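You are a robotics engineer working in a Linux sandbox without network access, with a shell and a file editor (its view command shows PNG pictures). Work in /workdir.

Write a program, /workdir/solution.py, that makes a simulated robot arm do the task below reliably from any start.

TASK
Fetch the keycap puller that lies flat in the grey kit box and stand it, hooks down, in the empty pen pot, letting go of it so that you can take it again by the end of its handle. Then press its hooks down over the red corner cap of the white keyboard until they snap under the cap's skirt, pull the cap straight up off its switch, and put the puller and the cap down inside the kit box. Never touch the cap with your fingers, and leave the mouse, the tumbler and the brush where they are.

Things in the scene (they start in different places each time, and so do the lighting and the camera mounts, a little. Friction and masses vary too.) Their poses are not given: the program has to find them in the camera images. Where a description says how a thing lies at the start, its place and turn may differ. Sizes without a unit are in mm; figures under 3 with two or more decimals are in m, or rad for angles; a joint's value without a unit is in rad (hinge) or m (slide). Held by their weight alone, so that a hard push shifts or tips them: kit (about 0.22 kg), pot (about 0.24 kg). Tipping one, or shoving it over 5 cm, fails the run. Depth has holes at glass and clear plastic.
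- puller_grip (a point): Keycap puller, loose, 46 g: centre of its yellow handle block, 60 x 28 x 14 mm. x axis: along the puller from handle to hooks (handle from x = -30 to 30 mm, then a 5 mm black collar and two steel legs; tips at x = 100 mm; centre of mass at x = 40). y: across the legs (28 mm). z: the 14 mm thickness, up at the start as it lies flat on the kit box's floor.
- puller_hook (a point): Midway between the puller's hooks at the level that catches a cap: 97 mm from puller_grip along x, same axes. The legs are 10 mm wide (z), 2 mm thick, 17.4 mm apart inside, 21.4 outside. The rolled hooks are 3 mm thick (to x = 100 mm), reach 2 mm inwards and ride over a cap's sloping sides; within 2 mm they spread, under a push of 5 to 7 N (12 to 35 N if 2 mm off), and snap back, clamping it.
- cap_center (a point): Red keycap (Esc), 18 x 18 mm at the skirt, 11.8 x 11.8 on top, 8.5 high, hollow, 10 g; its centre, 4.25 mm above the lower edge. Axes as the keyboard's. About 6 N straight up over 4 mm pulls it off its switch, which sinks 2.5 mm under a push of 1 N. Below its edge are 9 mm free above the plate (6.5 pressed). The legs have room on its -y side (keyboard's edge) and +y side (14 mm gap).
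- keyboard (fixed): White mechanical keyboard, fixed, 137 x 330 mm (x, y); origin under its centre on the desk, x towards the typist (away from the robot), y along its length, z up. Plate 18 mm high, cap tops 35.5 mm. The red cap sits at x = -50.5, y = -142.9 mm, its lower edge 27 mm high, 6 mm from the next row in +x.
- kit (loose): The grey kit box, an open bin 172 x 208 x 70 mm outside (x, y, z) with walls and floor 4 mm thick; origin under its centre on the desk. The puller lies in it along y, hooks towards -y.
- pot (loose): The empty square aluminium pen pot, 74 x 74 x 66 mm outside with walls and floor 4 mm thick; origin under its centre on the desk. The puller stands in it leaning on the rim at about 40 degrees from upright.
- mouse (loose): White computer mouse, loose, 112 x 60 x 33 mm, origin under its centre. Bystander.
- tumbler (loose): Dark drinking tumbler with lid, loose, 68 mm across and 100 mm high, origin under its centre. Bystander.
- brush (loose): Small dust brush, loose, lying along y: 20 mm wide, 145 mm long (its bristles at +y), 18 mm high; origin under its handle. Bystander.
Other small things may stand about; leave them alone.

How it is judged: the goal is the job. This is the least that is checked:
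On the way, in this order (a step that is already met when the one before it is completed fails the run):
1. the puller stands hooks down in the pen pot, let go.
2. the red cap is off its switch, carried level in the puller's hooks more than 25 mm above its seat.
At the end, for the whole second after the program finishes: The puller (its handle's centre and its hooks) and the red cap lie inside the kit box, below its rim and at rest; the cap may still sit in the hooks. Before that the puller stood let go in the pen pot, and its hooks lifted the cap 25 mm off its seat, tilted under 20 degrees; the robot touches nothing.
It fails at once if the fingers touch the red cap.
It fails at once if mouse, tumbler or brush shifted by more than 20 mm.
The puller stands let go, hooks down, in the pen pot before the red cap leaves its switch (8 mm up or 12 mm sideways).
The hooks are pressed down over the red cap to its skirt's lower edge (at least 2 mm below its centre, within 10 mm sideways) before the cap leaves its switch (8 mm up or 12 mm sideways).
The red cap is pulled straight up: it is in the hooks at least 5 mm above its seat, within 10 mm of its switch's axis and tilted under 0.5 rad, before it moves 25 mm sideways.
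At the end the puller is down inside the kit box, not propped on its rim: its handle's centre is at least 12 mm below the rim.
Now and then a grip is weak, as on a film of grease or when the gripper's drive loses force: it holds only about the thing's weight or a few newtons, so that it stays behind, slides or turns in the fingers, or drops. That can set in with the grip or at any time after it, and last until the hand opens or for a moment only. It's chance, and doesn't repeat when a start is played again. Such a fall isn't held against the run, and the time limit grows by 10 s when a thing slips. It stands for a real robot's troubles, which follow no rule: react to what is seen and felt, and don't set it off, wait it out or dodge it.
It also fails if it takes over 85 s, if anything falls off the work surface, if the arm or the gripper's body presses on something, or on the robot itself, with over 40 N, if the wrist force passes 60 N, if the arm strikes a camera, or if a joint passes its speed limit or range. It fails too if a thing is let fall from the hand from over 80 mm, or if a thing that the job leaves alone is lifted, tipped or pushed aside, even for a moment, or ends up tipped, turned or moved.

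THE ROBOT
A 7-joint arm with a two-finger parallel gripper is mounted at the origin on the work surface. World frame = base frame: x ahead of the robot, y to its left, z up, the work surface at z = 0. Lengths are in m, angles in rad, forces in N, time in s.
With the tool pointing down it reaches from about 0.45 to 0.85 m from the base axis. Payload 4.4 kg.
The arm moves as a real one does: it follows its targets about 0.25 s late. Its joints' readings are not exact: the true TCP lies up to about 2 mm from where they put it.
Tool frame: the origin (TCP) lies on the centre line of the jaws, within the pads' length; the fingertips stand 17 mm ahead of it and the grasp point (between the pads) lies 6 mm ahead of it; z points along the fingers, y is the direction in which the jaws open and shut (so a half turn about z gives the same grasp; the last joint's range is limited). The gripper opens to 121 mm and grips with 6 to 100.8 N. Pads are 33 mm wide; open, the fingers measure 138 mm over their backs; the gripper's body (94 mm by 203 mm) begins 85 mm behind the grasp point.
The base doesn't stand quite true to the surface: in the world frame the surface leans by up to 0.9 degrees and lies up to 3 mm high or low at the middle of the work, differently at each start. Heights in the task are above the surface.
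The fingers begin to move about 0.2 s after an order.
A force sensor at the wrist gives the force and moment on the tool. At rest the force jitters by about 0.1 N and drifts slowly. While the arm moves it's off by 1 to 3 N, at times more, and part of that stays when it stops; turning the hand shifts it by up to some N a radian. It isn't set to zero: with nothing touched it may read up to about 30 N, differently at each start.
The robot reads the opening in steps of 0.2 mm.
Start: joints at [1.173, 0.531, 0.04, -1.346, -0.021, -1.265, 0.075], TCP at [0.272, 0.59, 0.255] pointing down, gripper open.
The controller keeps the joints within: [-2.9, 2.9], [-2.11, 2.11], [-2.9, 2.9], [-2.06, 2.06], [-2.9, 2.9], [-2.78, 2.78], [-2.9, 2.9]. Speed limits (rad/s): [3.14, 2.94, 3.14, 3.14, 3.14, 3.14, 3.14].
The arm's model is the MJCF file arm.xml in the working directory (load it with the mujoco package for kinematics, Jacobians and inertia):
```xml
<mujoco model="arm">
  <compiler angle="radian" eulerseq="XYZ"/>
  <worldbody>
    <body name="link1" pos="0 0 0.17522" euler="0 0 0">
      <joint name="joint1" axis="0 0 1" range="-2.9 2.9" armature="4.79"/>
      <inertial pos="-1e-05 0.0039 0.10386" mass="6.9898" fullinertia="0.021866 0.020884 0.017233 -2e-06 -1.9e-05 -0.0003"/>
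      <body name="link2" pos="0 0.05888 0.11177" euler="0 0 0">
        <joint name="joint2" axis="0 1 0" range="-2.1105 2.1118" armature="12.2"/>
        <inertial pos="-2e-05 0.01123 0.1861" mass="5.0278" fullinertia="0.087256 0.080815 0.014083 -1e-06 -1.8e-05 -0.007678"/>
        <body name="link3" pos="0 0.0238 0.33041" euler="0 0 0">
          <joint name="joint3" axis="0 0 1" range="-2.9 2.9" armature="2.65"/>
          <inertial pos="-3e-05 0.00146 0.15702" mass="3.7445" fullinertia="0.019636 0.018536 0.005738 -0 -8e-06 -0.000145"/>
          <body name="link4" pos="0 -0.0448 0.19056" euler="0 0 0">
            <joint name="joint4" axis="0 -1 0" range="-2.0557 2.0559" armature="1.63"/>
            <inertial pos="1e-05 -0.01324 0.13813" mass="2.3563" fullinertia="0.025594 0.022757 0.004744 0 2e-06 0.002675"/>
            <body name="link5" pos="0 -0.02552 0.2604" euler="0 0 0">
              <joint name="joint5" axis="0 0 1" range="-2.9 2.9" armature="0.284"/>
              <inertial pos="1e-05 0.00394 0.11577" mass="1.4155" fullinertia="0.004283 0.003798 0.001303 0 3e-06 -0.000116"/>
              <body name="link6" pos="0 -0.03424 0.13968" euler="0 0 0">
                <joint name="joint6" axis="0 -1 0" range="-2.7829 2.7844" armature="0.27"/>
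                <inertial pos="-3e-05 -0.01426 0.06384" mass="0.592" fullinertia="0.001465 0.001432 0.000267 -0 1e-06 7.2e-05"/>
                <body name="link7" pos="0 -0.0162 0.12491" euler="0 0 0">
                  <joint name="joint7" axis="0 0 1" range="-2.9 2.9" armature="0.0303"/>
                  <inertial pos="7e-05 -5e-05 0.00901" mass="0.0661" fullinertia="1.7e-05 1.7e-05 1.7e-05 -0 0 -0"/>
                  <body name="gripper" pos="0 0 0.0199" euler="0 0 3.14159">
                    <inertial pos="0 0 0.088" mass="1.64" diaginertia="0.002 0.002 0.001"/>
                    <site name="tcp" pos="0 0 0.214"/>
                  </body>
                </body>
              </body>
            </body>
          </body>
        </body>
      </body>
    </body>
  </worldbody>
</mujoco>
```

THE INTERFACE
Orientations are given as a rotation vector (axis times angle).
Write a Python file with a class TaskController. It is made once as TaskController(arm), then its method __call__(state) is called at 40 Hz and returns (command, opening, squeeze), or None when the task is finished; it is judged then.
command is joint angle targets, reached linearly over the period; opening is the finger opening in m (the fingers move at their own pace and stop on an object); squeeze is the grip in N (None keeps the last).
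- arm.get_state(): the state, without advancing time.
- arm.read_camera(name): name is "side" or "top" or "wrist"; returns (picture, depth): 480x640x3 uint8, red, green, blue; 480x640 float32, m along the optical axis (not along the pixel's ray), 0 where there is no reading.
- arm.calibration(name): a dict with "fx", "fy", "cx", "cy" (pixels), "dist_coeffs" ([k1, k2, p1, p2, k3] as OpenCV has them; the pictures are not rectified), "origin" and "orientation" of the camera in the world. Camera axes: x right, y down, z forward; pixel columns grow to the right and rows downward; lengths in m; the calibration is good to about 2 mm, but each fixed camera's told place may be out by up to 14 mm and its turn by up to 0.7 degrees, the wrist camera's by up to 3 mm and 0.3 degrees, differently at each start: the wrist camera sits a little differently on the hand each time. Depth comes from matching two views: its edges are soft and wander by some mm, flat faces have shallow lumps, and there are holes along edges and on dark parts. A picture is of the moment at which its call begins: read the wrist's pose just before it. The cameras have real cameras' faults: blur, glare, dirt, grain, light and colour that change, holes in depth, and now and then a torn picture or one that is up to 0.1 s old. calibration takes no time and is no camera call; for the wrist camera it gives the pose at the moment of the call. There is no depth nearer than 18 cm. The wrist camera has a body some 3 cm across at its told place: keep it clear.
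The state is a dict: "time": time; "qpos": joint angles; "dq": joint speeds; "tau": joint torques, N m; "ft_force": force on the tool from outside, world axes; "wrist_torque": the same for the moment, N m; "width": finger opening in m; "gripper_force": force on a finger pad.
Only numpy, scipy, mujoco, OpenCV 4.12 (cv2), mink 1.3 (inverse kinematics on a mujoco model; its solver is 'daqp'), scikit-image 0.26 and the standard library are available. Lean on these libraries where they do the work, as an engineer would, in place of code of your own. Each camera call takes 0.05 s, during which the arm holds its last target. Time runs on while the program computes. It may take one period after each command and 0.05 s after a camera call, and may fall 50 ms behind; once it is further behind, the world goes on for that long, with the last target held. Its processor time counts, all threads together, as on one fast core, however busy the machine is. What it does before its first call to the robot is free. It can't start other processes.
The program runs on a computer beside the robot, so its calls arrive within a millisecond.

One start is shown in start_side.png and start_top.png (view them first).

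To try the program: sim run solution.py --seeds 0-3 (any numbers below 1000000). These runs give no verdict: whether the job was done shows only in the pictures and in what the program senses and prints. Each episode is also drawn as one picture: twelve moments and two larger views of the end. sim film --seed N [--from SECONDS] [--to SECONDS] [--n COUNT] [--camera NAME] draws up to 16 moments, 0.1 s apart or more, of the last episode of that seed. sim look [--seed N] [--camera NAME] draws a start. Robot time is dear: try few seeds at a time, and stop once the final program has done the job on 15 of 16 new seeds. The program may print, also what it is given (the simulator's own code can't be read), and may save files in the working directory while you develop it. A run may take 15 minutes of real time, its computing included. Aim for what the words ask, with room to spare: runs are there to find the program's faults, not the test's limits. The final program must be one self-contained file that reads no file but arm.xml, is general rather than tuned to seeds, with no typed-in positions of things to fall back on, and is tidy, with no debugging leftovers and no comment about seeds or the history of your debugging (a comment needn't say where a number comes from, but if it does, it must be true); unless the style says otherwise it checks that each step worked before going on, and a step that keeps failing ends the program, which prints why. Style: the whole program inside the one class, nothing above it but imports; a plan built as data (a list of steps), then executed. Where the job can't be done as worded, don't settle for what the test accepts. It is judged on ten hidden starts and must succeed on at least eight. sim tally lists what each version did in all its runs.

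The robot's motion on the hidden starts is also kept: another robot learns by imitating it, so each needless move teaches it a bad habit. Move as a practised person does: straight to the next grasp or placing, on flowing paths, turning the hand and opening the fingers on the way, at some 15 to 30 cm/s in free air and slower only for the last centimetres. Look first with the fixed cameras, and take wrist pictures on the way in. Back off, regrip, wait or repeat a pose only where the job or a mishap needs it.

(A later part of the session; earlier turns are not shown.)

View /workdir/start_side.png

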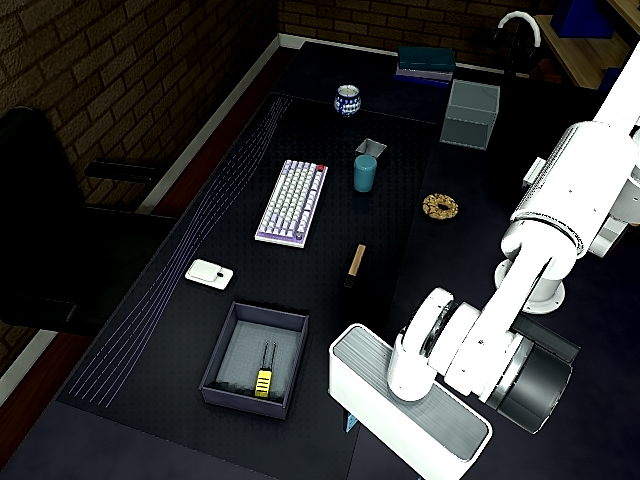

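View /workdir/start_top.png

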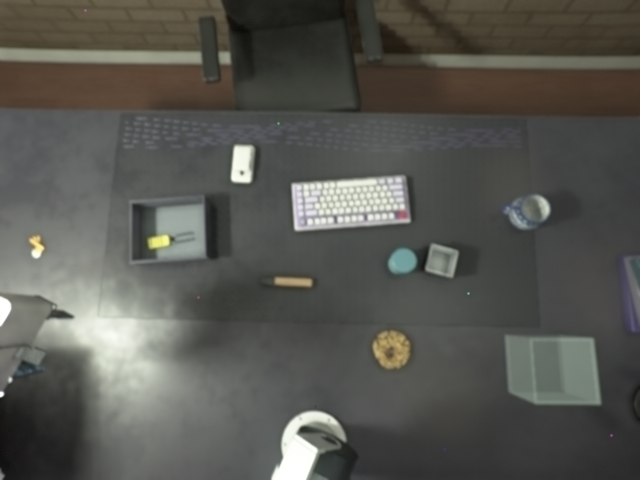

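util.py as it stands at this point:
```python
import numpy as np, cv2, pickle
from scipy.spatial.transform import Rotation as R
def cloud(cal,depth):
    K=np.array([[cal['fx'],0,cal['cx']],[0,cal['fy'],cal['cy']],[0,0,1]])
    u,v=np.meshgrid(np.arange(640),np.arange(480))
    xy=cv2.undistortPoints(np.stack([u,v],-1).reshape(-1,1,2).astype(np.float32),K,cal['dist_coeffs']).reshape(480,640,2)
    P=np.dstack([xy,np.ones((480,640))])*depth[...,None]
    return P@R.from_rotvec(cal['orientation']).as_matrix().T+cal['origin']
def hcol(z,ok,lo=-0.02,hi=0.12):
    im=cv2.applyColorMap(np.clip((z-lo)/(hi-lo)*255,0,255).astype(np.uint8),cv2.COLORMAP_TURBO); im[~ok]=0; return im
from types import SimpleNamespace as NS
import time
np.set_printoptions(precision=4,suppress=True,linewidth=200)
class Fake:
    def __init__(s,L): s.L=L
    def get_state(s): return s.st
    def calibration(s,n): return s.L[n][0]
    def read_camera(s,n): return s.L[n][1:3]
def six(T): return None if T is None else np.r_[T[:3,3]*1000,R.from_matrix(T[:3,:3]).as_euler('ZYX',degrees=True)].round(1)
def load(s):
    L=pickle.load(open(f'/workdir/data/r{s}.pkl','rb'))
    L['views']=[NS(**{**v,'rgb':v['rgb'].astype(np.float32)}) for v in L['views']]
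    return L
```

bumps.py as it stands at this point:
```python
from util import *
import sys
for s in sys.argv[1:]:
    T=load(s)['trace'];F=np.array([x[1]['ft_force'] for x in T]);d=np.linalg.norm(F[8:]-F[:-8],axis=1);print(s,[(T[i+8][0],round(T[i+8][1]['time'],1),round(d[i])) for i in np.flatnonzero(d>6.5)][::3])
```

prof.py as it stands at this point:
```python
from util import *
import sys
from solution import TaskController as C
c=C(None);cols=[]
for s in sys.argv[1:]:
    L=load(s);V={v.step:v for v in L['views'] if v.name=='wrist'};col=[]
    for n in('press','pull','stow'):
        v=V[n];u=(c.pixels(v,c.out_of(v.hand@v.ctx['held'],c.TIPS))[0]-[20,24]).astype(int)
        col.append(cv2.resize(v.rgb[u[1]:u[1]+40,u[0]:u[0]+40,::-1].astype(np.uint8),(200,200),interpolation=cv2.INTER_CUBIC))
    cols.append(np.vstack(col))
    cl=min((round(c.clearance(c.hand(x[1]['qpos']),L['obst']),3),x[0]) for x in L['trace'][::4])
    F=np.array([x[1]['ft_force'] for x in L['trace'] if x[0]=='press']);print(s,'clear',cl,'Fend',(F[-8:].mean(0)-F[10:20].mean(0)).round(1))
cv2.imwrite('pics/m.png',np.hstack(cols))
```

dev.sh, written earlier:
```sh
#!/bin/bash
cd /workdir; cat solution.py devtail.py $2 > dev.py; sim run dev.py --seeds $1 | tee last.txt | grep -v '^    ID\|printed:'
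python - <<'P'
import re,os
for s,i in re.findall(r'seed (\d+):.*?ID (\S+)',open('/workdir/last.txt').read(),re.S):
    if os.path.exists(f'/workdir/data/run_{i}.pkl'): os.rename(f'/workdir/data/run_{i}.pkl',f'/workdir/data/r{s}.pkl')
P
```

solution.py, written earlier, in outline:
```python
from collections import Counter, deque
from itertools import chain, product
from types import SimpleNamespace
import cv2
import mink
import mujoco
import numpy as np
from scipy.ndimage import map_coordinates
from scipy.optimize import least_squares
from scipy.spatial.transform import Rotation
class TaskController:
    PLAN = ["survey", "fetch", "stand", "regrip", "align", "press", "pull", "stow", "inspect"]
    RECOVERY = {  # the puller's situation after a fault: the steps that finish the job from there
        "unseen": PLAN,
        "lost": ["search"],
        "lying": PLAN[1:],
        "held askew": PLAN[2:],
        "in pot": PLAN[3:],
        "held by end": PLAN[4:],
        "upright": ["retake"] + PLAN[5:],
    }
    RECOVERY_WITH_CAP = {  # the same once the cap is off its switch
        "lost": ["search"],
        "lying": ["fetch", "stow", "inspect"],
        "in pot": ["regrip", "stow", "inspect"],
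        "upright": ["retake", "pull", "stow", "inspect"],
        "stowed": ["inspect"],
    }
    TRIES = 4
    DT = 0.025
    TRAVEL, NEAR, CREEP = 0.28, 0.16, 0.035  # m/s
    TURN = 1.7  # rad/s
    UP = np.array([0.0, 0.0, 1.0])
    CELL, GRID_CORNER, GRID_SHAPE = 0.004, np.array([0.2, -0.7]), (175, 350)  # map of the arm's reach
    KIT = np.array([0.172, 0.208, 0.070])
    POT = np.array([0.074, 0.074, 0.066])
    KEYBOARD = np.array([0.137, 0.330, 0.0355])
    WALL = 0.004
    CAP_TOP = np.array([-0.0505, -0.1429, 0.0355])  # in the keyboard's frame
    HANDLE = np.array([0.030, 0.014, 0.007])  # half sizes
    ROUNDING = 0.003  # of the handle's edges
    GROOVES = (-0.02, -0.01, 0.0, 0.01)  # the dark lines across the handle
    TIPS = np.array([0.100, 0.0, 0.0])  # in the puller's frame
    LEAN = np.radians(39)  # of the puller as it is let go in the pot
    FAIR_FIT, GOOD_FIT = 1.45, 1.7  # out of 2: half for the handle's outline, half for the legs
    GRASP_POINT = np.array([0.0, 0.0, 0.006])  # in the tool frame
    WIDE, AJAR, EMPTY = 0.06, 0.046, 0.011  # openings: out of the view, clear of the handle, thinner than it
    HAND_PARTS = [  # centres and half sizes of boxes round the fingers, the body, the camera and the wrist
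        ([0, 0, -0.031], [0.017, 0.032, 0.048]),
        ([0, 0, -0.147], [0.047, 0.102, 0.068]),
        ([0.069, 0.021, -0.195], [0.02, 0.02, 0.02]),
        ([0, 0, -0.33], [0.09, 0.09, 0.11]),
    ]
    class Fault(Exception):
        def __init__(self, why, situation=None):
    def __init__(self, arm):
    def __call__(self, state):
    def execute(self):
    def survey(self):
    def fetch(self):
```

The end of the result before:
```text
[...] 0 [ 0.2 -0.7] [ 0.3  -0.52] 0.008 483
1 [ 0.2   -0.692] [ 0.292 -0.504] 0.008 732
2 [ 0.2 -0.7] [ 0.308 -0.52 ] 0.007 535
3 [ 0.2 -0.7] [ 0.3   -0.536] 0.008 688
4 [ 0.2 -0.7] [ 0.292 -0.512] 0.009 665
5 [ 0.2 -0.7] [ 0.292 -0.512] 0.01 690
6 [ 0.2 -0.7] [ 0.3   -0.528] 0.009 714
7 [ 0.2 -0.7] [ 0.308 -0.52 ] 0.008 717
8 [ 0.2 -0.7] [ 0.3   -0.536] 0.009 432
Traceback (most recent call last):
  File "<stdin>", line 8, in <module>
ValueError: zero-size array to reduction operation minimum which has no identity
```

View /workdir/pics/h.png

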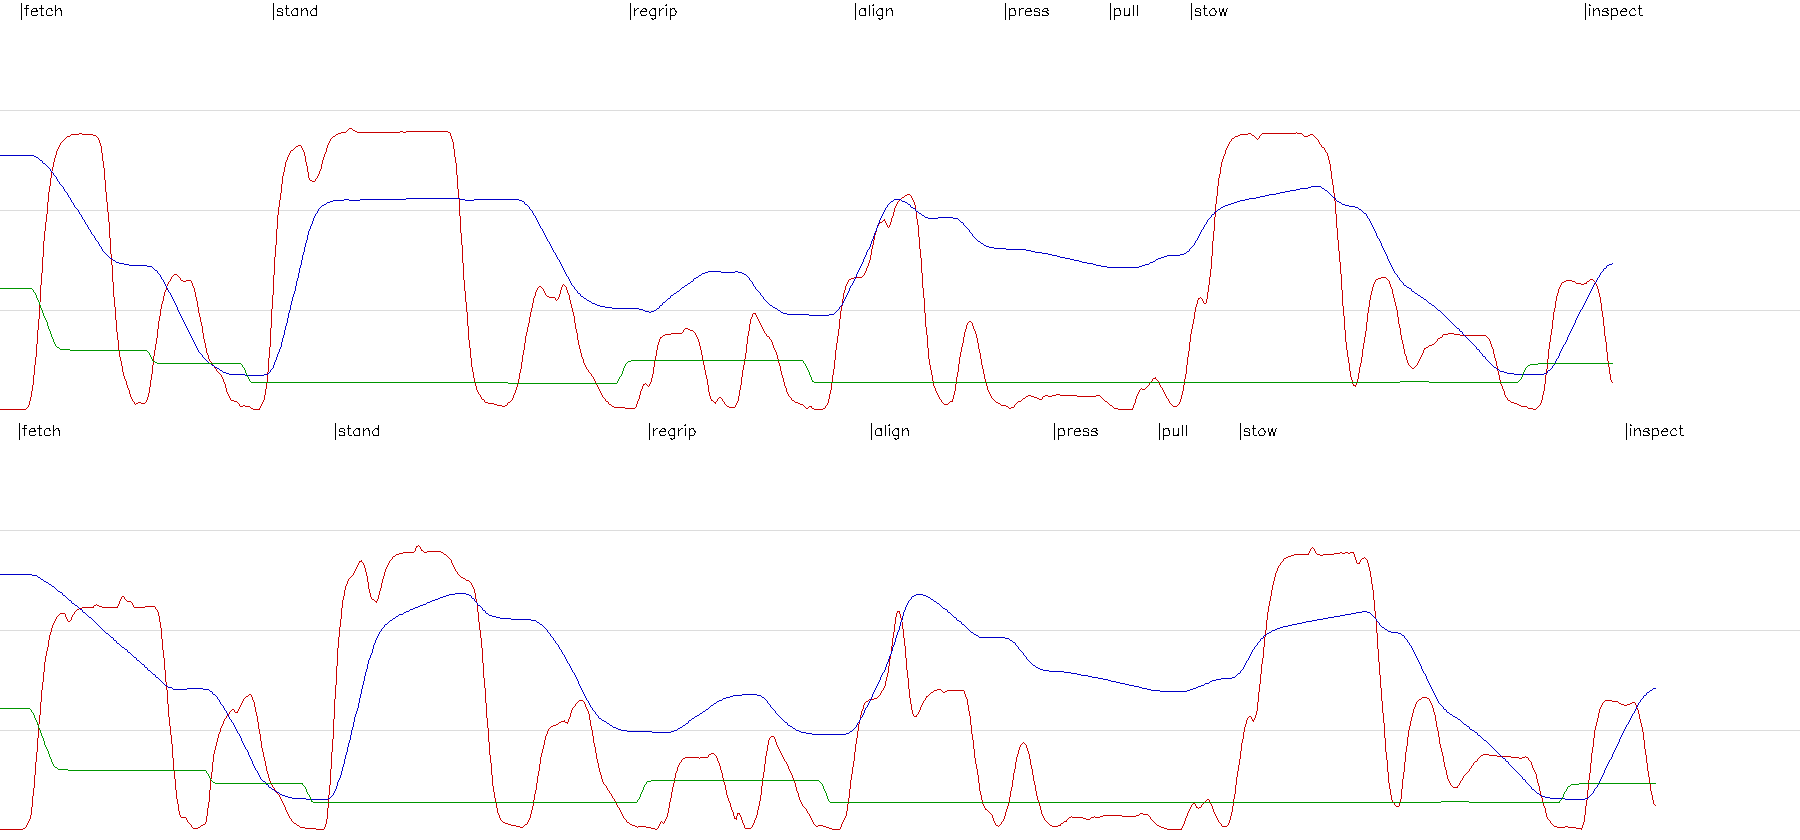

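```bash
cd /workdir; export OPENBLAS_NUM_THREADS=1; cat > sweep.py <<'E'
from util import *
from solution import TaskController as C
import multiprocessing as mp,io,contextlib
c0=C(None);c0.map_desk(load(1)['views'][0]);FIX=c0.tall[abs(c0.tall[:,1])>.47]
class K(C):
    PLAN=['fetch','stand','regrip','align','press','pull','stow']
    def locate_puller(s,e): return NS(hand=s.hand())
    def check_hold(s): return NS(hand=s.hand())
    def fit_bin(s,v,g,z): return g
    def clutter(s,v): return np.empty((0,3))
    def fit_cap(s,v): return s.cap
    def check_cap(s): s.cap_off=True
def one(i):
    r=np.random.default_rng(i);U=r.uniform;c=K(None)
    c.kit=c.frame([U(.41,.61),U(.2,.43),0],U(-.25,.25));c.puller=c.kit@c.frame([U(-.015,.015),U(-.015,.015),.011],r.choice([-1,1])*1.57+U(-.8,.8))@c.frame([-.035,0,0])
    while 1:
        c.pot=c.frame([U(.39,.67),U(-.44,-.24),0],U(-.4,.4));c.cap=c.frame([U(.5,.68),U(-.31,-.06),.0355],U(-.17,.17));t=np.array([U(.41,.53),U(-.2,-.1)])
        if min(np.linalg.norm(t-c.pot[:2,3])-.1,np.linalg.norm(t-c.cap[:2,3])-.06,np.linalg.norm(c.pot[:2,3]-c.cap[:2,3])-.08)>0: break
    g=c.grid().reshape(-1,2)[::3];g=g[np.linalg.norm(g-t,axis=1)<.034];c.tall=np.r_[FIX,np.c_[g,np.full(len(g),.1)]];p0=six(c.puller)
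    q=np.array([1.173,.531,.04,-1.346,-.021,-1.265,.075]);w=.121;miss={};cl=(1,'');j3=0;vm=0
    for n in range(3000):
        with contextlib.redirect_stdout(io.StringIO()) as o: out=c(dict(time=n/40,qpos=q,width=w,gripper_force=100*(w<.03),ft_force=np.zeros(3)))
        if out is None: break
        vm=max(vm,abs(out[0]-q).max()*40);q=out[0];w=max(out[1],.028);H=c.hand(q);step=c.program.gi_frame.f_locals['step'];j3=max(j3,abs(q[2]))
        key=step+('_lo' if H[2,3]<.165 else '_hi');miss[key]=max(miss.get(key,0),c.gap(H,c.pose_of(c.window@c.recent)))
        if n%3==0: cl=min(cl,(round(c.clearance(H,c.tall),3),step))
    return i,{k:round(float(v)*1e3) for k,v in miss.items() if v>(.003 if 'lo' in k else .012)},float(cl[0]),cl[1],round(float(j3),2),round(float(vm),1),o.getvalue()[:4],p0[[0,1,3]],six(c.pot)[[0,1,3]],(t*1e3).round()
if __name__=='__main__':
    res=mp.Pool(4).map(one,range(200));bad=[x for x in res if x[1] or x[2]<.02 or x[6]!='Done']
    for x in bad: print(*x)
    print(len(bad),max(x[4] for x in res))
E
python sweep.py
```

```text
4 {'regrip_lo': 8} 0.055 regrip 0.9 2.3 Done [562.5 344.  -48.6] [ 438.9 -265.7    2. ] [ 505. -102.]
12 {'regrip_lo': 4} 0.034 pull 0.5 2.3 Done [445.8 449.5 -83.2] [ 422.2 -260.7   16.4] [ 441. -158.]
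13 {'regrip_lo': 3} 0.047 pull 0.58 2.3 Done [589.4 350.  109.3] [ 390.7 -257.9   22.2] [ 463. -118.]
17 {'regrip_lo': 4} 0.065 regrip 0.42 2.3 Done [578.3 263.2 -94.9] [ 400.3 -326.5    5. ] [ 465. -143.]
20 {'regrip_lo': 5} 0.05 regrip 0.54 2.3 Done [ 492.   326.9 -137.6] [ 427.5 -299.5    5.2] [ 420. -186.]
23 {'regrip_lo': 5} 0.051 regrip 0.56 2.3 Done [516.7 326.6  52. ] [ 451.  -296.7   -1.3] [ 465. -170.]
52 {'regrip_lo': 6} 0.04 regrip 0.87 2.3 Done [523.6 368.  -98.7] [ 394.4 -391.2   20.5] [ 419. -102.]
54 {'regrip_lo': 3} 0.046 regrip 0.43 2.3 Done [456.2 271.7  93.3] [ 426.  -254.7   19.8] [ 431. -123.]
73 {'regrip_lo': 8} 0.032 regrip 1.06 2.3 Done [537.3 228.2 115.8] [ 440.  -285.6   -8. ] [ 412. -185.]
81 {'regrip_lo': 4} 0.063 regrip 0.52 2.3 Done [495.1 282.3 -81.3] [ 417.3 -384.4  -20.9] [ 529. -167.]
101 {'regrip_lo': 8} 0.054 regrip 0.95 2.3 Done [578.8 302.9 -47.9] [ 492.  -245.4  -12.6] [ 414. -111.]
122 {'regrip_lo': 4} 0.041 pull 0.5 2.3 Done [554.1 283.1 -68.5] [ 411.1 -258.6   19.5] [ 427. -116.]
129 {'regrip_lo': 6} 0.029 pull 0.8 2.3 Done [470.3 287.2 -41. ] [ 490.1 -256.5   -9.8] [ 486. -107.]
158 {'regrip_lo': 3} 0.037 fetch 1.2 2.3 Done [ 613.1  420.9 -101.3] [ 667.1 -411.2   16.5] [ 417. -124.]
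160 {'regrip_lo': 5} 0.068 regrip 0.51 2.3 Done [514.9 306.   72.3] [ 392.6 -344.7   -1.7] [ 471. -158.]
170 {'regrip_lo': 4} 0.048 regrip 0.45 2.3 Done [563.8 384.3  57. ] [ 405.5 -308.2    8. ] [ 451. -155.]
185 {'regrip_lo': 3} 0.07 regrip 0.56 2.3 Done [424.2 294.8  42.4] [ 454.2 -297.6    2.8] [ 448. -125.]
187 {'regrip_lo': 7} 0.063 press 0.85 2.3 Done [444.7 324.6 -73. ] [ 432.4 -341.1  -20.9] [ 515. -183.]
199 {'regrip_lo': 3} 0.058 regrip 0.41 2.3 Done [514.5 314.5  55.5] [ 409.5 -369.2   -9.1] [ 526. -117.]
19 1.2
```

```bash
cd /workdir; export OPENBLAS_NUM_THREADS=1; ./dev.sh 9,12,14; python verify.py 9 12 14; python bumps.py 9 12 14; python fits.py 9 12 14 | cut -c1-170; python prof.py 9 12 14 8d
```

View /workdir/pics/m.png

```bash
cd /workdir; sed -n '400,$p' solution.py | head -c 29000
```

```text
seed 9: ran (27.86 s, 0.38 s of it while the program computed)
  peaks (forces smoothed over 0.04 s; joint_speed as a share of its limit): {'wrist_N': 4.5, 'joint_speed': 0.5}
    Done: the puller and the cap lie in the kit box.
    survey 0.0 | fetch 0.4 | stand 5.1 | regrip 10.9 | align 14.4 | press 17.1 | pull 18.8 | stow 20.1 | inspect 25.9
seed 12: ran (27.36 s, 0.23 s of it while the program computed)
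  peaks (forces smoothed over 0.04 s; joint_speed as a share of its limit): {'wrist_N': 4.52, 'joint_speed': 0.62}
    Done: the puller and the cap lie in the kit box.
    survey 0.0 | fetch 0.3 | stand 4.9 | regrip 10.3 | align 13.6 | press 16.4 | pull 18.1 | stow 19.3 | inspect 25.4
seed 14: ran (27.47 s, 0.25 s of it while the program computed)
  peaks (forces smoothed over 0.04 s; joint_speed as a share of its limit): {'wrist_N': 5.2, 'joint_speed': 0.7}
    Done: the puller and the cap lie in the kit box.
    survey 0.0 | fetch 0.3 | stand 4.2 | regrip 10.1 | align 13.5 | press 16.2 | pull 17.9 | stow 19.2 | inspect 25.5
seed 9 drawn, picture: /workdir/pics/film_28_9.png
seed 12 drawn, picture: /workdir/pics/film_28_12.png
seed 14 drawn, picture: /workdir/pics/film_28_14.png
3 run
9 pot [1.9 0.1 1.8] tilt [8. 8.] tips [ -0.8   0.2 -11.4] F [0.6 0.5 2.7] kit [ 1.9  2.  -1.5] handle [ -0.2 -42.6  11.5]
12 pot [ 2.  -0.1  2.2] tilt [17. -1.] tips [ -0.7   0.4 -11.1] F [0.9 0.5 2.3] kit [ 0.3 -0.4 -0.4] handle [ 1.5 35.  10.6]
14 pot [-2.1  1.1 -0.2] tilt [14. -4.] tips [ -0.8  -0.4 -11.2] F [0.5 1.2 2.4] kit [0.3 0.  0.4] handle [  0.  -38.4  11.1]
9 []
12 []
14 []
9 fetch 2.6 [1.59, 1.59, 0.93, 0.15, 0.15, -0.67] free [507.  412.1  11.8 -98.4   1.5   0. ] 0.12s
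9 stand 8.8 [[-0.6, -2.2]] tips [91.8  2.3 52.4] ang 70.6 (was [91.6  0.  52.8]) pot [ 431.  -425.9    5.3    9.3    0.     0. ] 0.04s
9 regrip 12.3 [1.99] free [ 427.2 -387.8   86.   -80.    47.9    2. ] pot [ 432.9 -425.5    7.1    8.7    0.     0. ] 0.05s
9 align 16.1 [[-0.6, 0.1]] tips [ 38.5   2.2 113. ] ang 19.9 (was [ 39.1   2.3 114.2]) cap [ 559.4 -191.7   36.7    5.1    0.     0. ] 0.04s
9 align 17.0 [[-1.6, 0.2]] tips [ 38.7   2.  112.4] ang 20.1 (was [ 38.5   2.2 113. ]) cap [ 559.8 -191.2   36.8    5.     0.     0. ] 0.05s
9 press 18.8 [[-1.2, 0.1]] tips [ 39.1   2.  112.4] ang 20.3 (was [ 38.7   2.  112.4]) 0.04s
9 pull 19.7 [[-1.2, 0.0]] tips [ 39.    2.  112.7] ang 20.4 (was [ 39.1   2.  112.4]) tips in cap [ -0.8   0.2 -11.4] 0.05s
9 stow 22.4 [[0.5, -2.2]] tips [ 38.9   4.2 114.2] ang 20.0 (was [ 39.    2.  112.7]) 0.02s
9 inspect 26.5 [1.99] free [475.3 338.4  11.6  80.4   1.3   2.1] 0.03s
12 fetch 2.6 [1.96] free [419.7 371.4  11.4 -96.5   1.9  -0.1] 0.03s
12 stand 8.2 [[-0.8, -1.3]] tips [92.2  1.3 51.7] ang 70.6 (was [91.4 -0.  52.7]) pot [ 547.  -326.2    4.8   -9.8    0.     0. ] 0.04s
12 regrip 11.6 [1.99] free [ 555.2 -288.9   86.9 -100.5   48.1   -0.3] pot [ 549.  -326.6    6.9  -10.8    0.     0. ] 0.06s
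12 align 15.4 [[-0.1, 0.4]] tips [ 39.8   1.  113.1] ang 20.3 (was [ 39.6   1.3 114.2]) cap [ 516.3 -230.3   38.5   -5.5    0.     0. ] 0.04s
12 align 16.3 [[-0.6, 0.2]] tips [ 39.4   0.7 113.2] ang 20.0 (was [ 39.8   1.  113.1]) cap [ 517.  -230.2   38.7   -5.4    0.     0. ] 0.05s
12 press 18.1 [[0.2, 0.1]] tips [ 39.2   0.7 113.4] ang 19.9 (was [ 39.4   0.7 113.2]) 0.04s
12 pull 19.0 [[-0.2, 0.1]] tips [ 38.9   0.6 113.3] ang 19.7 (was [ 39.2   0.7 113.4]) tips in cap [ -0.7   0.4 -11.1] 0.05s
12 stow 21.9 [[-0.3, -2.3]] tips [ 39.4   2.8 113.3] ang 20.0 (was [ 38.9   0.6 113.3]) 0.02s
12 inspect 26.0 [1.75] free [417.2 389.9  10.7 -88.5   0.5  -1.1] 0.03s
14 fetch 2.0 [1.9] free [412.2 363.3   8.5  91.7   3.4  -0.9] 0.03s
14 stand 8.0 [[0.5, -0.6]] tips [94.9  0.6 50.7] ang 71.6 (was [91.5 -0.  52.7]) pot [ 376.1 -412.7    1.7   -6.7    0.     0. ] 0.04s
14 regrip 11.5 [1.77] free [ 369.9 -449.    82.2   83.7   48.7    0.4] pot [ 374.1 -411.4    1.5   -6.8    0.     0. ] 0.06s
14 align 15.2 [[-0.8, -0.1]] tips [ 40.    0.7 113.9] ang 20.3 (was [ 39.5   0.6 114.2]) cap [ 557.4 -284.2   36.9    6.1    0.     0. ] 0.04s
14 align 16.1 [[-1.0, -0.1]] tips [ 39.8   0.8 113.5] ang 20.2 (was [ 40.    0.7 113.9]) cap [ 557.8 -283.7   37.     6.2    0.     0. ] 0.05s
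14 press 17.9 [[-0.8, 0.0]] tips [ 40.    0.8 114.1] ang 20.3 (was [ 39.8   0.8 113.5]) 0.04s
14 pull 18.9 [[-0.5, 0.2]] tips [ 39.8   0.6 113.6] ang 20.3 (was [ 40.    0.8 114.1]) tips in cap [ -0.8  -0.4 -11.2] 0.05s
14 stow 22.1 [[0.3, -2.2]] tips [ 40.9   2.8 114.5] ang 20.7 (was [ 39.8   0.6 113.6]) 0.02s
14 inspect 26.1 [1.99] free [390.3 358.7   7.9  80.7   1.2   0.8] 0.03s
9 clear (np.float64(0.053), 'regrip') Fend [ 0.1  0.2 -0.2]
12 clear (np.float64(0.07), 'press') Fend [-0.2 -0.  -0. ]
14 clear (np.float64(0.091), 'stand') Fend [-0.4 -0.3  0.1]
8d clear (np.float64(0.059), 'pull') Fend [-0.  -0.4  0.3]
```

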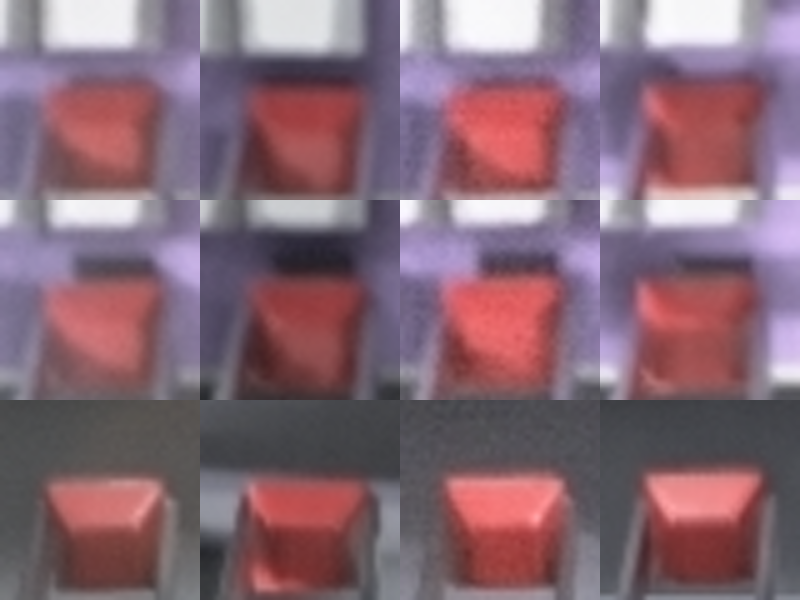

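```text
        return all(self.inside(self.kit, self.KIT * [1, 1, 0.65], end) for end in ends)

    def inside(self, pose, size, point):
        x, y, z = self.into(pose, point)
        return abs(x) < size[0] / 2 and abs(y) < size[1] / 2 and z < size[2]

    # ---------------------------------------------------------------- grasps and placings

    def grasp_on(self, puller, along, angle):
        """Hand pose with the grasp point on the puller's axis and the fingers at an angle to it."""
        return (puller @ self.pose_of([along, self.jaw_offset, 0, 0, angle - np.pi / 2, 0])
                @ self.frame(-self.GRASP_POINT))

    def end_grasp(self, puller, back=0.0):
        """The fingers stand at a slant to the puller, which shows its hooks to the wrist camera."""
        return self.grasp_on(puller, -0.015 - back, np.radians(20))

    def flat_grasps(self):
        """Grasps of the lying puller. Tilting the fingers towards the hooks spares tilt at the pot."""
        tilts, rolls = enumerate(np.radians([20, 12, 4, -3, -10])), np.radians([0, 10, -10])
        deeper = min(0.06 * (1 - self.puller[2, 2]), 0.007)  # there is room under a puller that is propped up
        for (rank, tilt), roll, along, aside in product(tilts, rolls, (0, -0.015, 0.015, 0.03), (0, 0.005, -0.005)):
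            shifted = self.puller @ self.frame([0, aside, 0], roll=roll)
            grasp = self.grasp_on(shifted, along - 0.002 * (rank + 1), np.pi / 2 - tilt)
            lowest_corner = 0.011 * np.cos(tilt) + 0.0165 * abs(np.sin(tilt)) + self.AJAR / 2 * abs(roll)
            grasp = self.frame((lowest_corner - 0.0035 - deeper) * self.puller[:3, 2]) @ grasp
            awkwardness = 0.5 * rank + 12 * abs(roll) + 100 * abs(along) + 350 * abs(aside)
            yield awkwardness + 5 * (1 + grasp[2, 2]), [grasp]

    def holding(self, puller):
        """Hand pose that puts the held puller at a pose."""
        return puller @ np.linalg.inv(self.held)

    def pot_sides(self):
        return [self.pot @ self.frame(yaw=k * np.pi / 2) for k in range(4)]

    def leaning(self, side, lean):
        """The puller's pose with its tips near the pot's +x wall, just above the floor."""
        tips = [0.0245, 0, self.WALL + 0.005 * np.sin(lean) + 0.002]
        return side @ self.frame(tips, pitch=np.pi / 2 - lean) @ self.frame(-self.TIPS)

    def pot_placings(self):
        """For each wall the puller could lean on: the poses to look from, let go at and regrip at."""
        for side in self.pot_sides():
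            puller = self.leaning(side, self.LEAN)
            yaw, pitch = self.coords_of(self.holding(puller))[3:5]
            over = side @ self.pose_of([-0.045, 0.02, 0.21, 0, min(pitch, 0.2), 0])
            turning = abs(yaw - self.target[3]) + abs(yaw - self.yaw_of(self.cap))
            yield 0.3 * turning, [over, self.holding(puller), self.end_grasp(puller, 0.045), self.end_grasp(puller)]

    def over_cap(self, height):
        """Hand pose that holds the puller upright with its tips at a height over the cap's top."""
        return self.holding(self.cap @ self.frame(height * self.UP, -self.roll, np.pi / 2) @ self.frame(-self.TIPS))

    def kit_placings(self):
        """For each way along the kit: a pose over it, then an arc that lowers the hand about the tips."""
        for pitch in (-0.3, -0.45, -0.6):
            ahead, _, up = self.out_of(self.pose_of([0, 0, 0, 0, pitch, 0]) @ self.held, self.TIPS)
            radius, slope = np.hypot(ahead, up), np.arctan2(-up, ahead)
            if slope < 1.1:
                break
        lowest = np.arcsin(0.022 / radius)
        for yaw in (-np.pi / 2, np.pi / 2):
            tips = self.kit @ self.frame(yaw=yaw) @ self.frame([0.068, 0, self.WALL + 0.004])
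            arc = [tips @ self.pose_of([-radius * np.cos(angle), 0, radius * np.sin(angle), 0, tilt, 0])
                   for angle, tilt in np.linspace([max(slope, lowest), pitch], [lowest, -0.25], 6)]
            yield 0.3 * abs(self.coords_of(arc[0])[3] - self.target[3]), [self.raised(arc[0], 0.09)] + arc

    def choose(self, options, clutter=np.empty((0, 3))):
        """Of (cost, hand poses) options, the poses that best keep within reach and clear of things."""
        margins = (self.tall, 0.04), (np.vstack([self.rims(), clutter]), 0.012)
        best, least = None, np.inf
        for cost, poses in sorted(options, key=lambda option: option[0]):
            joints = self.joints
            for pose in poses:
                if cost < least:
                    cost += 8 * sum(max(0, 1 - self.clearance(pose, things) / room) ** 2 for things, room in margins)
                if cost < least:
                    joints, miss = self.reach(joints, pose)
                    cost += 300 * miss + abs(joints[2]) / len(poses)
            if cost < least:
                best, least = poses, cost
        return best

    def clearance(self, pose, things):
        points = self.into(pose, things[np.linalg.norm(things - pose[:3, 3], axis=1) < 0.4])
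        return min(self.box_distance(points - centre, half).min(initial=1.0) for centre, half in self.HAND_PARTS)

    def rims(self):
        """Points along the rims of the kit box and the pot."""
        corners = np.array([[-0.5, -0.5, 1], [0.5, -0.5, 1], [0.5, 0.5, 1], [-0.5, 0.5, 1]])
        rim = np.linspace(corners, np.roll(corners, 1, axis=0), 30).reshape(-1, 3)
        return np.vstack([self.out_of(self.kit, rim * self.KIT), self.out_of(self.pot, rim * self.POT)])

    # ---------------------------------------------------------------- motion

    def glide(self, pose, speed=TRAVEL):
        """Moves the target straight to a pose. Its smoothing makes successive glides flow together."""
        start, end = self.target, self.coords_of(pose)
        change = end - start
        seconds = max(np.linalg.norm(change[:3]) / speed, np.linalg.norm(change[3:] * [1, 1.6, 1.6]) / self.TURN)
        for self.target in np.linspace(start, end, int(seconds / self.DT) + 2)[1:]:
            yield

    def carry(self, pose):
        """Takes the puller to a pose along the lowest arch that would clear everything even if it swung down."""
        start, end = self.target, self.coords_of(pose)
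        route = np.linspace(start, end, int(np.linalg.norm(end[:2] - start[:2]) / 0.025) + 2)
        things, tips = np.vstack([self.tall, self.rims()]), self.out_of(self.held, self.TIPS)
        for via in route[1:-1]:
            under = np.linspace(via[:2], self.out_of(self.pose_of(via), tips)[:2], 3)
            near = np.linalg.norm(things[:, None, :2] - under, axis=2).min(axis=1) < 0.05
            via[2] = things[near, 2].max(initial=self.KEYBOARD[2]) + np.linalg.norm(tips) + 0.028
        while len(route) > 1:
            climbs = (route[1:, 2] - route[0, 2]) / np.arange(1, len(route))
            route = route[1 + np.flatnonzero(climbs > climbs.max() - 0.0005)[-1]:]
            yield from self.glide(self.pose_of(route[0]))

    def feel(self, poses, speed, limit, within=0.002):
        """Glides through poses and settles. Stops and returns True if the hand is pushed up by over a limit."""
        free = self.state["ft_force"][2]
        for _ in chain(*(self.glide(pose, speed) for pose in poses), self.settle(within)):
            yield
            if self.state["ft_force"][2] - free > limit:
                self.halt()
                return True
        return False

    def halt(self):
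        self.target = self.coords_of(self.hand())
        self.recent.extend([self.target] * len(self.window))

    def settle(self, within=0.0015):
        """Lets the arm catch up with its target."""
        for _ in range(round(1.2 / self.DT)):
            if self.gap(self.hand(), self.pose_of(self.target)) < within:
                return
            yield

    def grip(self, force):
        """Closes on the puller, which the pads square up between them."""
        self.opening, self.squeeze = 0.0, force
        for _ in range(round(1.0 / self.DT)):
            width = self.state["width"]
            yield
            if self.state["gripper_force"] > 0.7 * force and width - self.state["width"] < 0.0005:
                break
        if not self.EMPTY < self.state["width"] < 2 * self.HANDLE[1] + 0.005:
            raise self.Fault("the fingers did not close on the handle", "lost")
        held = np.linalg.inv(self.hand()) @ self.puller
        self.held = self.frame([held[0, 3], self.jaw_offset, held[2, 3]], 0, -np.arctan2(held[2, 0], held[0, 0]), np.pi)

    def release(self, opening):
        self.opening, self.held = opening, None
        for _ in range(round(1.0 / self.DT)):
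            yield
            if self.state["width"] > opening - 0.003:
                break

    # ---------------------------------------------------------------- kinematics

    def hand(self, joints=None):
        self.config.update(self.state["qpos"] if joints is None else joints)
        return self.config.get_transform_frame_to_world("tcp", "site").as_matrix()

    def step_joints(self, joints, pose, seconds):
        """Joint angles a given time nearer to a pose. The elbow swings out to spare joints near their ends."""
        margin = self.model.jnt_range[:, 1] - np.abs(joints)
        drift = -6.0 * np.sign(joints) * np.exp(-margin / 0.12)
        drift[2] -= 3.0 * joints[2]
        self.config.update(joints)
        self.posture_task.set_target(joints + drift * seconds)
        self.tool_task.set_target(mink.SE3.from_matrix(pose))
        speed = mink.solve_ik(self.config, [self.tool_task, self.posture_task], seconds, "daqp", limits=self.limits)
        return joints + speed * seconds

    def reach(self, joints, pose):
        """The joint angles on arriving at a pose, and by how much they miss it."""
        start, end = self.coords_of(self.hand(joints)), self.coords_of(pose)
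        for share in np.minimum(np.arange(1, 15) / 8, 1):
            joints = self.step_joints(joints, self.pose_of(start + share * (end - start)), 0.25)
        return joints, self.gap(self.hand(joints), pose)

    def coords_of(self, pose):
        """Coords of a hand pose, the yaw wound to suit the last joint unless the hand is nearly there already."""
        yaw, pitch, roll = Rotation.from_matrix(pose[:3, :3] * [1, -1, -1]).as_euler("ZYX")
        centre = np.arctan2(pose[1, 3], pose[0, 3])
        if self.recent and abs(self.wrapped(yaw - self.target[3])) < 0.4:
            centre = self.target[3]
        return np.r_[pose[:3, 3], centre + self.wrapped(yaw - centre), pitch, roll]

    def pose_of(self, coords):
        return self.frame(coords[:3], coords[3], coords[4], coords[5] + np.pi)

    # ---------------------------------------------------------------- cameras

    def look(self, name="wrist"):
        hand = self.hand(self.arm.get_state()["qpos"])
        told = self.arm.calibration(name)
        picture, depth = self.arm.read_camera(name)
        pose = self.frame(told["origin"])
        pose[:3, :3] = Rotation.from_rotvec(told["orientation"]).as_matrix()
        matrix = np.array([[told["fx"], 0, told["cx"]], [0, told["fy"], told["cy"]], [0, 0, 1]])
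        return SimpleNamespace(rgb=picture.astype(np.float32), depth=depth, pose=pose, hand=hand,
                               matrix=matrix, lens=np.array(told["dist_coeffs"], float))

    @staticmethod
    def rays(view, pixels):
        """Undistorted (x/z, y/z) of pixels."""
        if not len(pixels):
            return np.empty((0, 2))
        return cv2.undistortPoints(np.array(pixels, float).reshape(-1, 1, 2), view.matrix, view.lens)[:, 0]

    def pixels(self, view, points):
        local = self.into(view.pose, np.atleast_2d(points))
        return cv2.projectPoints(local, np.zeros(3), np.zeros(3), view.matrix, view.lens)[0][:, 0]

    def cloud(self, view, mask=True, every=1):
        """World points of the masked pixels that have depth."""
        rows, columns = (index[::every] for index in np.nonzero(mask & (view.depth > 0)))
        rays = np.c_[self.rays(view, np.c_[columns, rows]), np.ones(len(rows))]
        return self.out_of(view.pose, rays * view.depth[rows, columns, None])

    def map_desk(self, view):
        """Heights over the desk as a grid. Notes the tops of tall things as obstacles."""
        points = self.cloud(view)
        cells = np.floor((points[:, :2] - self.GRID_CORNER) / self.CELL + 0.5).astype(int)
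        own = (np.linalg.norm(points[:, :2] - view.hand[:2, 3], axis=1) < 0.2) & (points[:, 2] > 0.12)
        keep = np.all((cells >= 0) & (cells < self.GRID_SHAPE), axis=1) & ~own
        points, cells = points[keep], cells[keep]
        basis = np.c_[points[:, :2], np.ones(len(points))]
        above = points[:, 2] - np.median(points[:, 2])
        for tolerance in (0.03, 0.015, 0.008):
            flat = np.flatnonzero(np.abs(above) < tolerance)[::10]
            above = points[:, 2] - basis @ np.linalg.lstsq(basis[flat], points[flat, 2], rcond=None)[0]
        heights = np.zeros(self.GRID_SHAPE, np.float32)
        np.maximum.at(heights, tuple(cells.T), above.astype(np.float32))
        solid = np.maximum(cv2.medianBlur(heights, 3), self.glass_heights(view))
        tall = np.argwhere(solid > 0.075)[::3]
        self.tall = np.c_[self.GRID_CORNER + tall * self.CELL, solid[tuple(tall.T)]]
        return heights

    def glass_heights(self, view):
        """Clear things show only as large holes in the depth: how high they may rise over each cell of the grid."""
        holes = cv2.morphologyEx(np.uint8(view.depth == 0), cv2.MORPH_OPEN, np.ones((25, 25)))
        cells = self.grid()[::2, ::2].reshape(-1, 2)
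        heights, hidden = np.zeros(len(cells)), np.arange(len(cells))
        for height in np.linspace(0, 0.18, 7):
            pixels = self.pixels(view, np.c_[cells[hidden], np.full(len(hidden), height)])
            hidden = hidden[map_coordinates(holes, pixels.T[::-1], order=0) > 0]
            if not len(hidden):
                break
            heights[hidden] = height
        return cv2.resize(heights.reshape(-1, self.GRID_SHAPE[1] // 2), self.GRID_SHAPE[::-1])

    def grid(self):
        return np.dstack(np.indices(self.GRID_SHAPE)) * self.CELL + self.GRID_CORNER

    def match_box(self, heights, size, hollow):
        """Pose of the best match for a block or an open bin, or None. Wipes it from the height grid."""
        def outside(xy, yaw):
            return (np.abs(xy @ self.frame(yaw=yaw)[:2, :2]) - size[:2] / 2).max(axis=-1)

        radius = 2 * int(np.hypot(*size[:2]) / 4 / self.CELL) + 6
        patch = np.dstack(np.mgrid[-radius:radius + 1, -radius:radius + 1]) * self.CELL
        soft = cv2.GaussianBlur(heights, None, 1.8)[::2, ::2]
        too_tall = cv2.blur(np.float32(heights > size[2] + 0.01), (int(size[0] / self.CELL),) * 2)[::2, ::2]
        least, best = 0.45, None
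        for yaw in np.radians(np.arange(-42, 45, 4)):
            gap = outside(patch, yaw)
            body = np.clip(1 - np.abs(gap + self.WALL / 2) / 0.007, 0, 1) if hollow else 0.9 * (gap < 0)
            template = cv2.GaussianBlur(np.float32(size[2] * body), None, 1.8)[::2, ::2]
            energy = cv2.filter2D(soft ** 2, -1, np.float32(gap < 0.016)[::2, ::2]) / np.sum(template ** 2)
            overlap = cv2.filter2D(soft, -1, template) / np.sum(template ** 2)
            gain = np.clip(overlap, 0.8, 2.2 if hollow else 1.2)  # soft depth edges fatten thin walls
            value, _, place, _ = cv2.minMaxLoc((energy - 2 * gain * overlap) / gain ** 2 + 1 + 4 * too_tall)
            if value < least:
                least, best = value, self.frame([*(self.GRID_CORNER + 2 * self.CELL * np.array(place[::-1])), 0], yaw)
        if best is not None:
            heights[outside(self.grid() - best[:2, 3], self.yaw_of(best)) < 0.01] = 0
        return best

    def fit_bin(self, view, guess, size):
        """Refines an open bin's pose from its walls and floor in a wrist view. None if it isn't there."""
        points = self.into(guess, self.cloud(view, every=5))
        half, camera = (size[:2] - self.WALL) / 2, self.into(guess, view.pose[:3, 3])[:2]
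        points = points[self.box_distance(points[:, :2], half) < 0.045]
        walls = points[(points[:, 2] > 0.044) & (points[:, 2] < size[2] + 0.005), :2]
        if len(walls) < 40:
            return None

        def offset(place, xy):
            """How far points lie outside the faces of the walls that are turned to the camera."""
            local = (xy - place[:2]) @ self.frame(yaw=place[2])[:2, :2]
            facing = np.sign(np.sign(local) * camera - half)
            return (np.abs(local) - half - facing * self.WALL / 2).max(axis=1)

        starts = [np.array([x, y, 0]) for x, y in product(np.linspace(-0.03, 0.03, 7), repeat=2)]
        place = min(starts, key=lambda start: np.minimum(np.abs(offset(start, walls)), 0.01).sum())
        for scale in (0.005, 0.002):
            place = least_squares(offset, place, args=(walls,), loss="cauchy", f_scale=scale, x_scale=[1, 1, 20]).x
        floor = points[(offset(place, points[:, :2]) < -0.008) & (points[:, 2] < 0.02), 2] - self.WALL
        desk = points[(offset(place, points[:, :2]) > 0.012) & (points[:, 2] < 0.014), 2]
        if np.sum(np.abs(offset(place, walls)) < 0.004) < 40 or len(floor) + len(desk) < 20:
            return None
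        return guess @ self.frame([*place[:2], np.median(np.r_[floor, desk])], place[2])

    @staticmethod
    def blobs(strength, floor, least_area, cut=0.45):
        """Patches of a colour as (mask, convex sub-pixel outline), each cut at a share of its own strength."""
        strong = cv2.morphologyEx(np.uint8(cv2.blur(strength, (3, 3)) > floor), cv2.MORPH_CLOSE, np.ones((7, 7)))
        count, labels, stats, _ = cv2.connectedComponentsWithStats(strong)
        for label in range(1, count):
            left, top, width, height, area = stats[label]
            if area < least_area:
                continue
            left, top = max(left - 5, 0), max(top - 5, 0)
            crop = np.s_[top:top + height + 10, left:left + width + 10]
            inside = labels[crop] == label
            patch = strength[crop] * cv2.dilate(np.uint8(inside), np.ones((5, 5)))
            fine = np.uint8(cv2.resize(patch, None, fx=3, fy=3) > cut * np.median(patch[inside]))
            fine = cv2.morphologyEx(fine, cv2.MORPH_OPEN, np.ones((7, 7)))
            if fine.any():
                cv2.fillConvexPoly(fine, cv2.convexHull(cv2.findNonZero(fine)), 1)
                outline = cv2.findContours(fine, cv2.RETR_EXTERNAL, cv2.CHAIN_APPROX_NONE)[0][0][:, 0]
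                mask = np.zeros(strength.shape, bool)
                mask[crop] = fine[1::3, 1::3]
                yield mask, (outline - 1) / 3 + [left, top]

    def yellow_blobs(self, view, least_area, cut=0.45):
        red, green, blue = cv2.split(view.rgb)
        orange = np.maximum(red - green, 0)  # tells wood from the handle
        return self.blobs(np.minimum(red, green) - 1.04 * blue - 0.7 * orange, 20, least_area, cut)

    def red_patches(self, view):
        """Middle, surface points and outline of each red patch that could be the cap."""
        red, green, blue = cv2.split(view.rgb)
        for mask, outline in self.blobs(red - np.maximum(blue, 2 * green - blue), 25, 12):
            points = self.cloud(view, mask)
            if len(points) >= 8:
                middle = np.median(points, axis=0)
                if 0.003 < np.median(np.linalg.norm(points - middle, axis=1)) < 0.014:
                    yield middle, points, outline

    def spot_handle(self, view, near, radius):
        """Rough pose of a lying puller from a handle-sized yellow patch, hooks taken to be towards `near`."""
        least, best = 0.03, None
        for mask, outline in self.yellow_blobs(view, 50):
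            depths = view.depth[mask & (view.depth > 0)]
            if len(depths) < 10:
                continue
            rays = np.c_[self.rays(view, outline), np.ones(len(outline))] @ view.pose[:3, :3].T
            drop = np.median(depths) * rays[:, 2].mean()
            edge = view.pose[:2, 3] + rays[:, :2] * drop / rays[:, 2:]
            centre, sides, angle = cv2.minAreaRect(np.float32(edge))
            misfit = abs(max(sides) - 0.06) + abs(min(sides) - 0.028)
            height = max(view.pose[2, 3] + drop - self.HANDLE[2], self.HANDLE[2])
            if misfit < least and np.linalg.norm(near[:2] - centre) < radius and height < 0.15:
                yaw = np.radians(angle + 90 * (sides[1] > sides[0]))
                yaw += np.pi * ((near[:2] - centre) @ [np.cos(yaw), np.sin(yaw)] < 0)
                least, best = misfit, self.frame([*centre, height], yaw)
        return best

    def puller_evidence(self, view, cut):
        """For the likeliest yellow patches: outline, surface points, and thin things around (the legs)."""
        found = [(self.cloud(view, cv2.erode(np.uint8(mask), np.ones((5, 5))) > 0), outline)
                 for mask, outline in self.yellow_blobs(view, 200, cut)]
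        found = [(np.median(points, axis=0), points, outline) for points, outline in found
                 if len(points) > 20 and np.linalg.norm(points.std(axis=0)) < 0.027]
        depth = np.where(view.depth > 0, view.depth, 1.0)
        thin = self.cloud(view, cv2.morphologyEx(depth, cv2.MORPH_BLACKHAT, np.ones((15, 15))) > 0.005)
        found.sort(key=lambda item: np.linalg.norm(item[0] - self.puller[:3, 3]))
        for middle, points, outline in found[:2]:
            yield SimpleNamespace(middle=middle, surface=points[::len(points) // 100 + 1],
                                  outline=self.rays(view, outline[::len(outline) // 100 + 1]),
                                  thin=thin[np.linalg.norm(thin - middle, axis=1) < 0.13])

    def outline_misfit(self, view, outline, corners):
        """How far outline rays pass outside (+) or inside (-) a convex solid, in m at the solid."""
        local = self.into(view.pose, corners)
        flat = local[:, :2] / local[:, 2:]
        hull = flat[cv2.convexHull(np.float32(flat), returnPoints=False)[:, 0]]
        normals = (np.roll(hull, -1, axis=0) - hull) @ [[0, -1], [1, 0]]
        normals /= np.linalg.norm(normals, axis=1, keepdims=True)
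        return (outline @ normals.T - np.sum(hull * normals, axis=1)).max(axis=1) * local[:, 2].mean()

    def handle_distance(self, pose, points):
        return self.box_distance(self.into(pose, points), self.HANDLE - self.ROUNDING) - self.ROUNDING

    def leg_distance(self, pose, points):
        folded = np.abs(self.into(pose, points) - [0.0675, 0, 0]) - [0, 0.0097, 0]
        return self.box_distance(folded, [0.0325, 0.0015, 0.005])

    def fit_puller(self, view, seen, guess, roll):
        """Score and pose of the puller's shape fitted to the evidence."""
        signs = np.array(list(product((-1, 1), repeat=3)))
        corners = np.vstack([signs * (self.HANDLE - 0.5 * self.ROUNDING * (1 - axis)) for axis in np.eye(3)])
        rolled = self.frame(roll=roll)

        def moved(change):
            step = self.frame(0.01 * change[:3])
            step[:3, :3] = Rotation.from_rotvec(0.2 * change[3:]).as_matrix()
            return guess @ step @ rolled

        def misfit(change, legs):
            pose = moved(change)
            edge = self.outline_misfit(view, seen.outline, self.out_of(pose, corners))
            return np.r_[np.where(edge > 0, 0.6 * edge, 0.0009 * np.tanh(edge / 0.0015)),  # inside may be hidden
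                         self.handle_distance(pose, seen.surface), self.leg_distance(pose, legs), 0.001 * change]

        change = np.zeros(6)
        for gate in (-1, 0.003):  # first the handle alone, then with the legs
            pose = moved(change)
            along = self.into(pose, seen.thin)[:, 0]
            legs = seen.thin[(self.leg_distance(pose, seen.thin) < gate) & (along > 0.045) & (along < 0.095)]
            change = least_squares(misfit, change, args=(legs[::len(legs) // 100 + 1],), loss="soft_l1",
                                   f_scale=0.0015, max_nfev=12, ftol=1e-3, gtol=None).x
        pose = moved(change)
        edge = self.outline_misfit(view, seen.outline, self.out_of(pose, corners))
        x, y, z = self.into(pose, seen.thin).T
        on_legs, between = self.leg_distance(pose, seen.thin) < 0.001, (np.abs(y) < 0.003) & (np.abs(z) < 0.005)
        legs_seen = np.mean(np.histogram(x[on_legs], 10, (0.04, 0.1))[0] > 0)
        legs_seen -= np.mean(np.histogram(x[between], 10, (0.04, 0.1))[0] > 2) ** 2
        astray = np.mean(edge > 0.003) + np.mean(np.abs(self.handle_distance(pose, seen.surface)) > 0.0025)
        return np.mean(np.abs(edge) < 0.002) + legs_seen - 2 * astray, pose @ rolled.T

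    def find_puller(self, view):
        """Looks for the free puller in a wrist view, however it lies, and notes its pose. True if it is found."""
        for seen in chain(self.puller_evidence(view, 0.45), self.puller_evidence(view, 0.8)):  # 0.8 drops reflections
            eye = view.pose[:3, 3]
            normal = np.linalg.eigh(np.cov(seen.surface.T))[1][:, 0]
            normal *= np.sign(normal @ (eye - seen.middle))
            rays = np.c_[seen.outline, np.ones(len(seen.outline))] @ view.pose[:3, :3].T
            face = eye + rays * ((seen.middle - eye) @ normal / np.minimum(rays @ normal, -0.1))[:, None]
            length = np.cross(normal, np.linalg.eigh(np.cov(face.T))[1][:, 1])
            length /= np.linalg.norm(length)
            turns = [self.puller[:3, :3]] + [np.c_[axis, np.cross(normal, axis), normal] for axis in (length, -length)]
            fits = []
            for roll, turn in product((0.0, np.pi / 2), turns):
                start = self.frame(face.mean(axis=0) - self.HANDLE[1 if roll else 2] * turn[:, 2])
                start[:3, :3] = turn
                fits.append((*self.fit_puller(view, seen, start, roll), roll))
                if fits[-1][0] > self.GOOD_FIT:
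                    break
            score, pose, roll = max(fits, key=lambda fit: fit[0])
            if score > self.FAIR_FIT:
                facing = self.UP + 0.4 * view.hand[:3, 0]
                quarters = round(np.arctan2(-pose[:3, 1] @ facing, pose[:3, 2] @ facing) / (np.pi / 2))
                self.puller = pose @ self.frame(roll=quarters * np.pi / 2)
                self.roll = np.pi / 2 - roll if quarters % 2 else roll
                return True
        return False

    def fit_hold(self, view):
        """The held puller's pose in the tool frame, or None.

        It can only slide and turn flat between the pads, and in that plane its handle's face is a straight line.
        """
        cloud = self.into(view.hand, self.cloud(view, view.depth < 0.315))
        points = cloud[np.abs(cloud[:, 1] - self.jaw_offset) < 0.0045][:, ::2] - self.GRASP_POINT[::2]
        points = points[np.linalg.norm(points, axis=1) < 0.07]
        if len(points) < 30:
            return None

        def line_at(angle):
            """The fullest line of points at an angle to the fingers, and how much length it covers."""
            across = points @ [np.cos(angle), -np.sin(angle)]
            counts, edges = np.histogram(across, 60, (-0.025, 0.035))
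            on = np.abs(across - edges[np.argmax(counts[1:] + counts[:-1]) + 1]) < 0.0012
            filled = np.histogram(points[on] @ [np.sin(angle), np.cos(angle)], 70, (-0.07, 0.07))[0]
            return np.minimum(filled, 8).sum(), angle, on

        _, angle, on = max(map(line_at, np.radians(np.arange(-30, 125, 1.5))), key=lambda line: line[0])
        for _ in range(2):
            along, across = points @ [np.sin(angle), np.cos(angle)], points @ [np.cos(angle), -np.sin(angle)]
            collar = np.percentile(along[on], 99)
            face = on & (along < collar - 0.008) & (along > collar - 0.06)
            if face.sum() < 12:
                return None
            slope, level = np.polyfit(along[face], across[face], 1)
            on = np.abs(across - level - slope * along + 0.0005) < 0.0018
            angle += slope
        axes = self.frame(self.GRASP_POINT + [0, self.jaw_offset, 0], 0, angle - np.pi / 2, np.pi)
        collar += 0.003 * np.cos(angle) ** 2  # depth loses the end of a face that it sees at a slant
        held = axes @ self.frame([collar - 0.0345, 0, level - self.HANDLE[1 if self.roll else 2]])
        if self.roll or angle < 0:
            return held
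        x, y, z = self.into(held, cloud).T
        legs = (x > 0.055) & (x < 0.085) & (np.abs(np.abs(y) - 0.0095) < 0.004) & (np.abs(z) < 0.01)
        if legs.sum() > 30:  # the legs' upper edges fix the angle better than the short handle does
            held = held @ self.frame(pitch=(0.005 - np.percentile(z[legs], 82)) / 0.07)
        return np.linalg.inv(view.hand) @ self.sharpen(view, view.hand @ held)

    def sharpen(self, view, puller):
        """Slides a puller's pose onto its grooves and its legs' edges, which are crisper than colour or depth."""
        shifts = np.linspace(-0.0045, 0.
```

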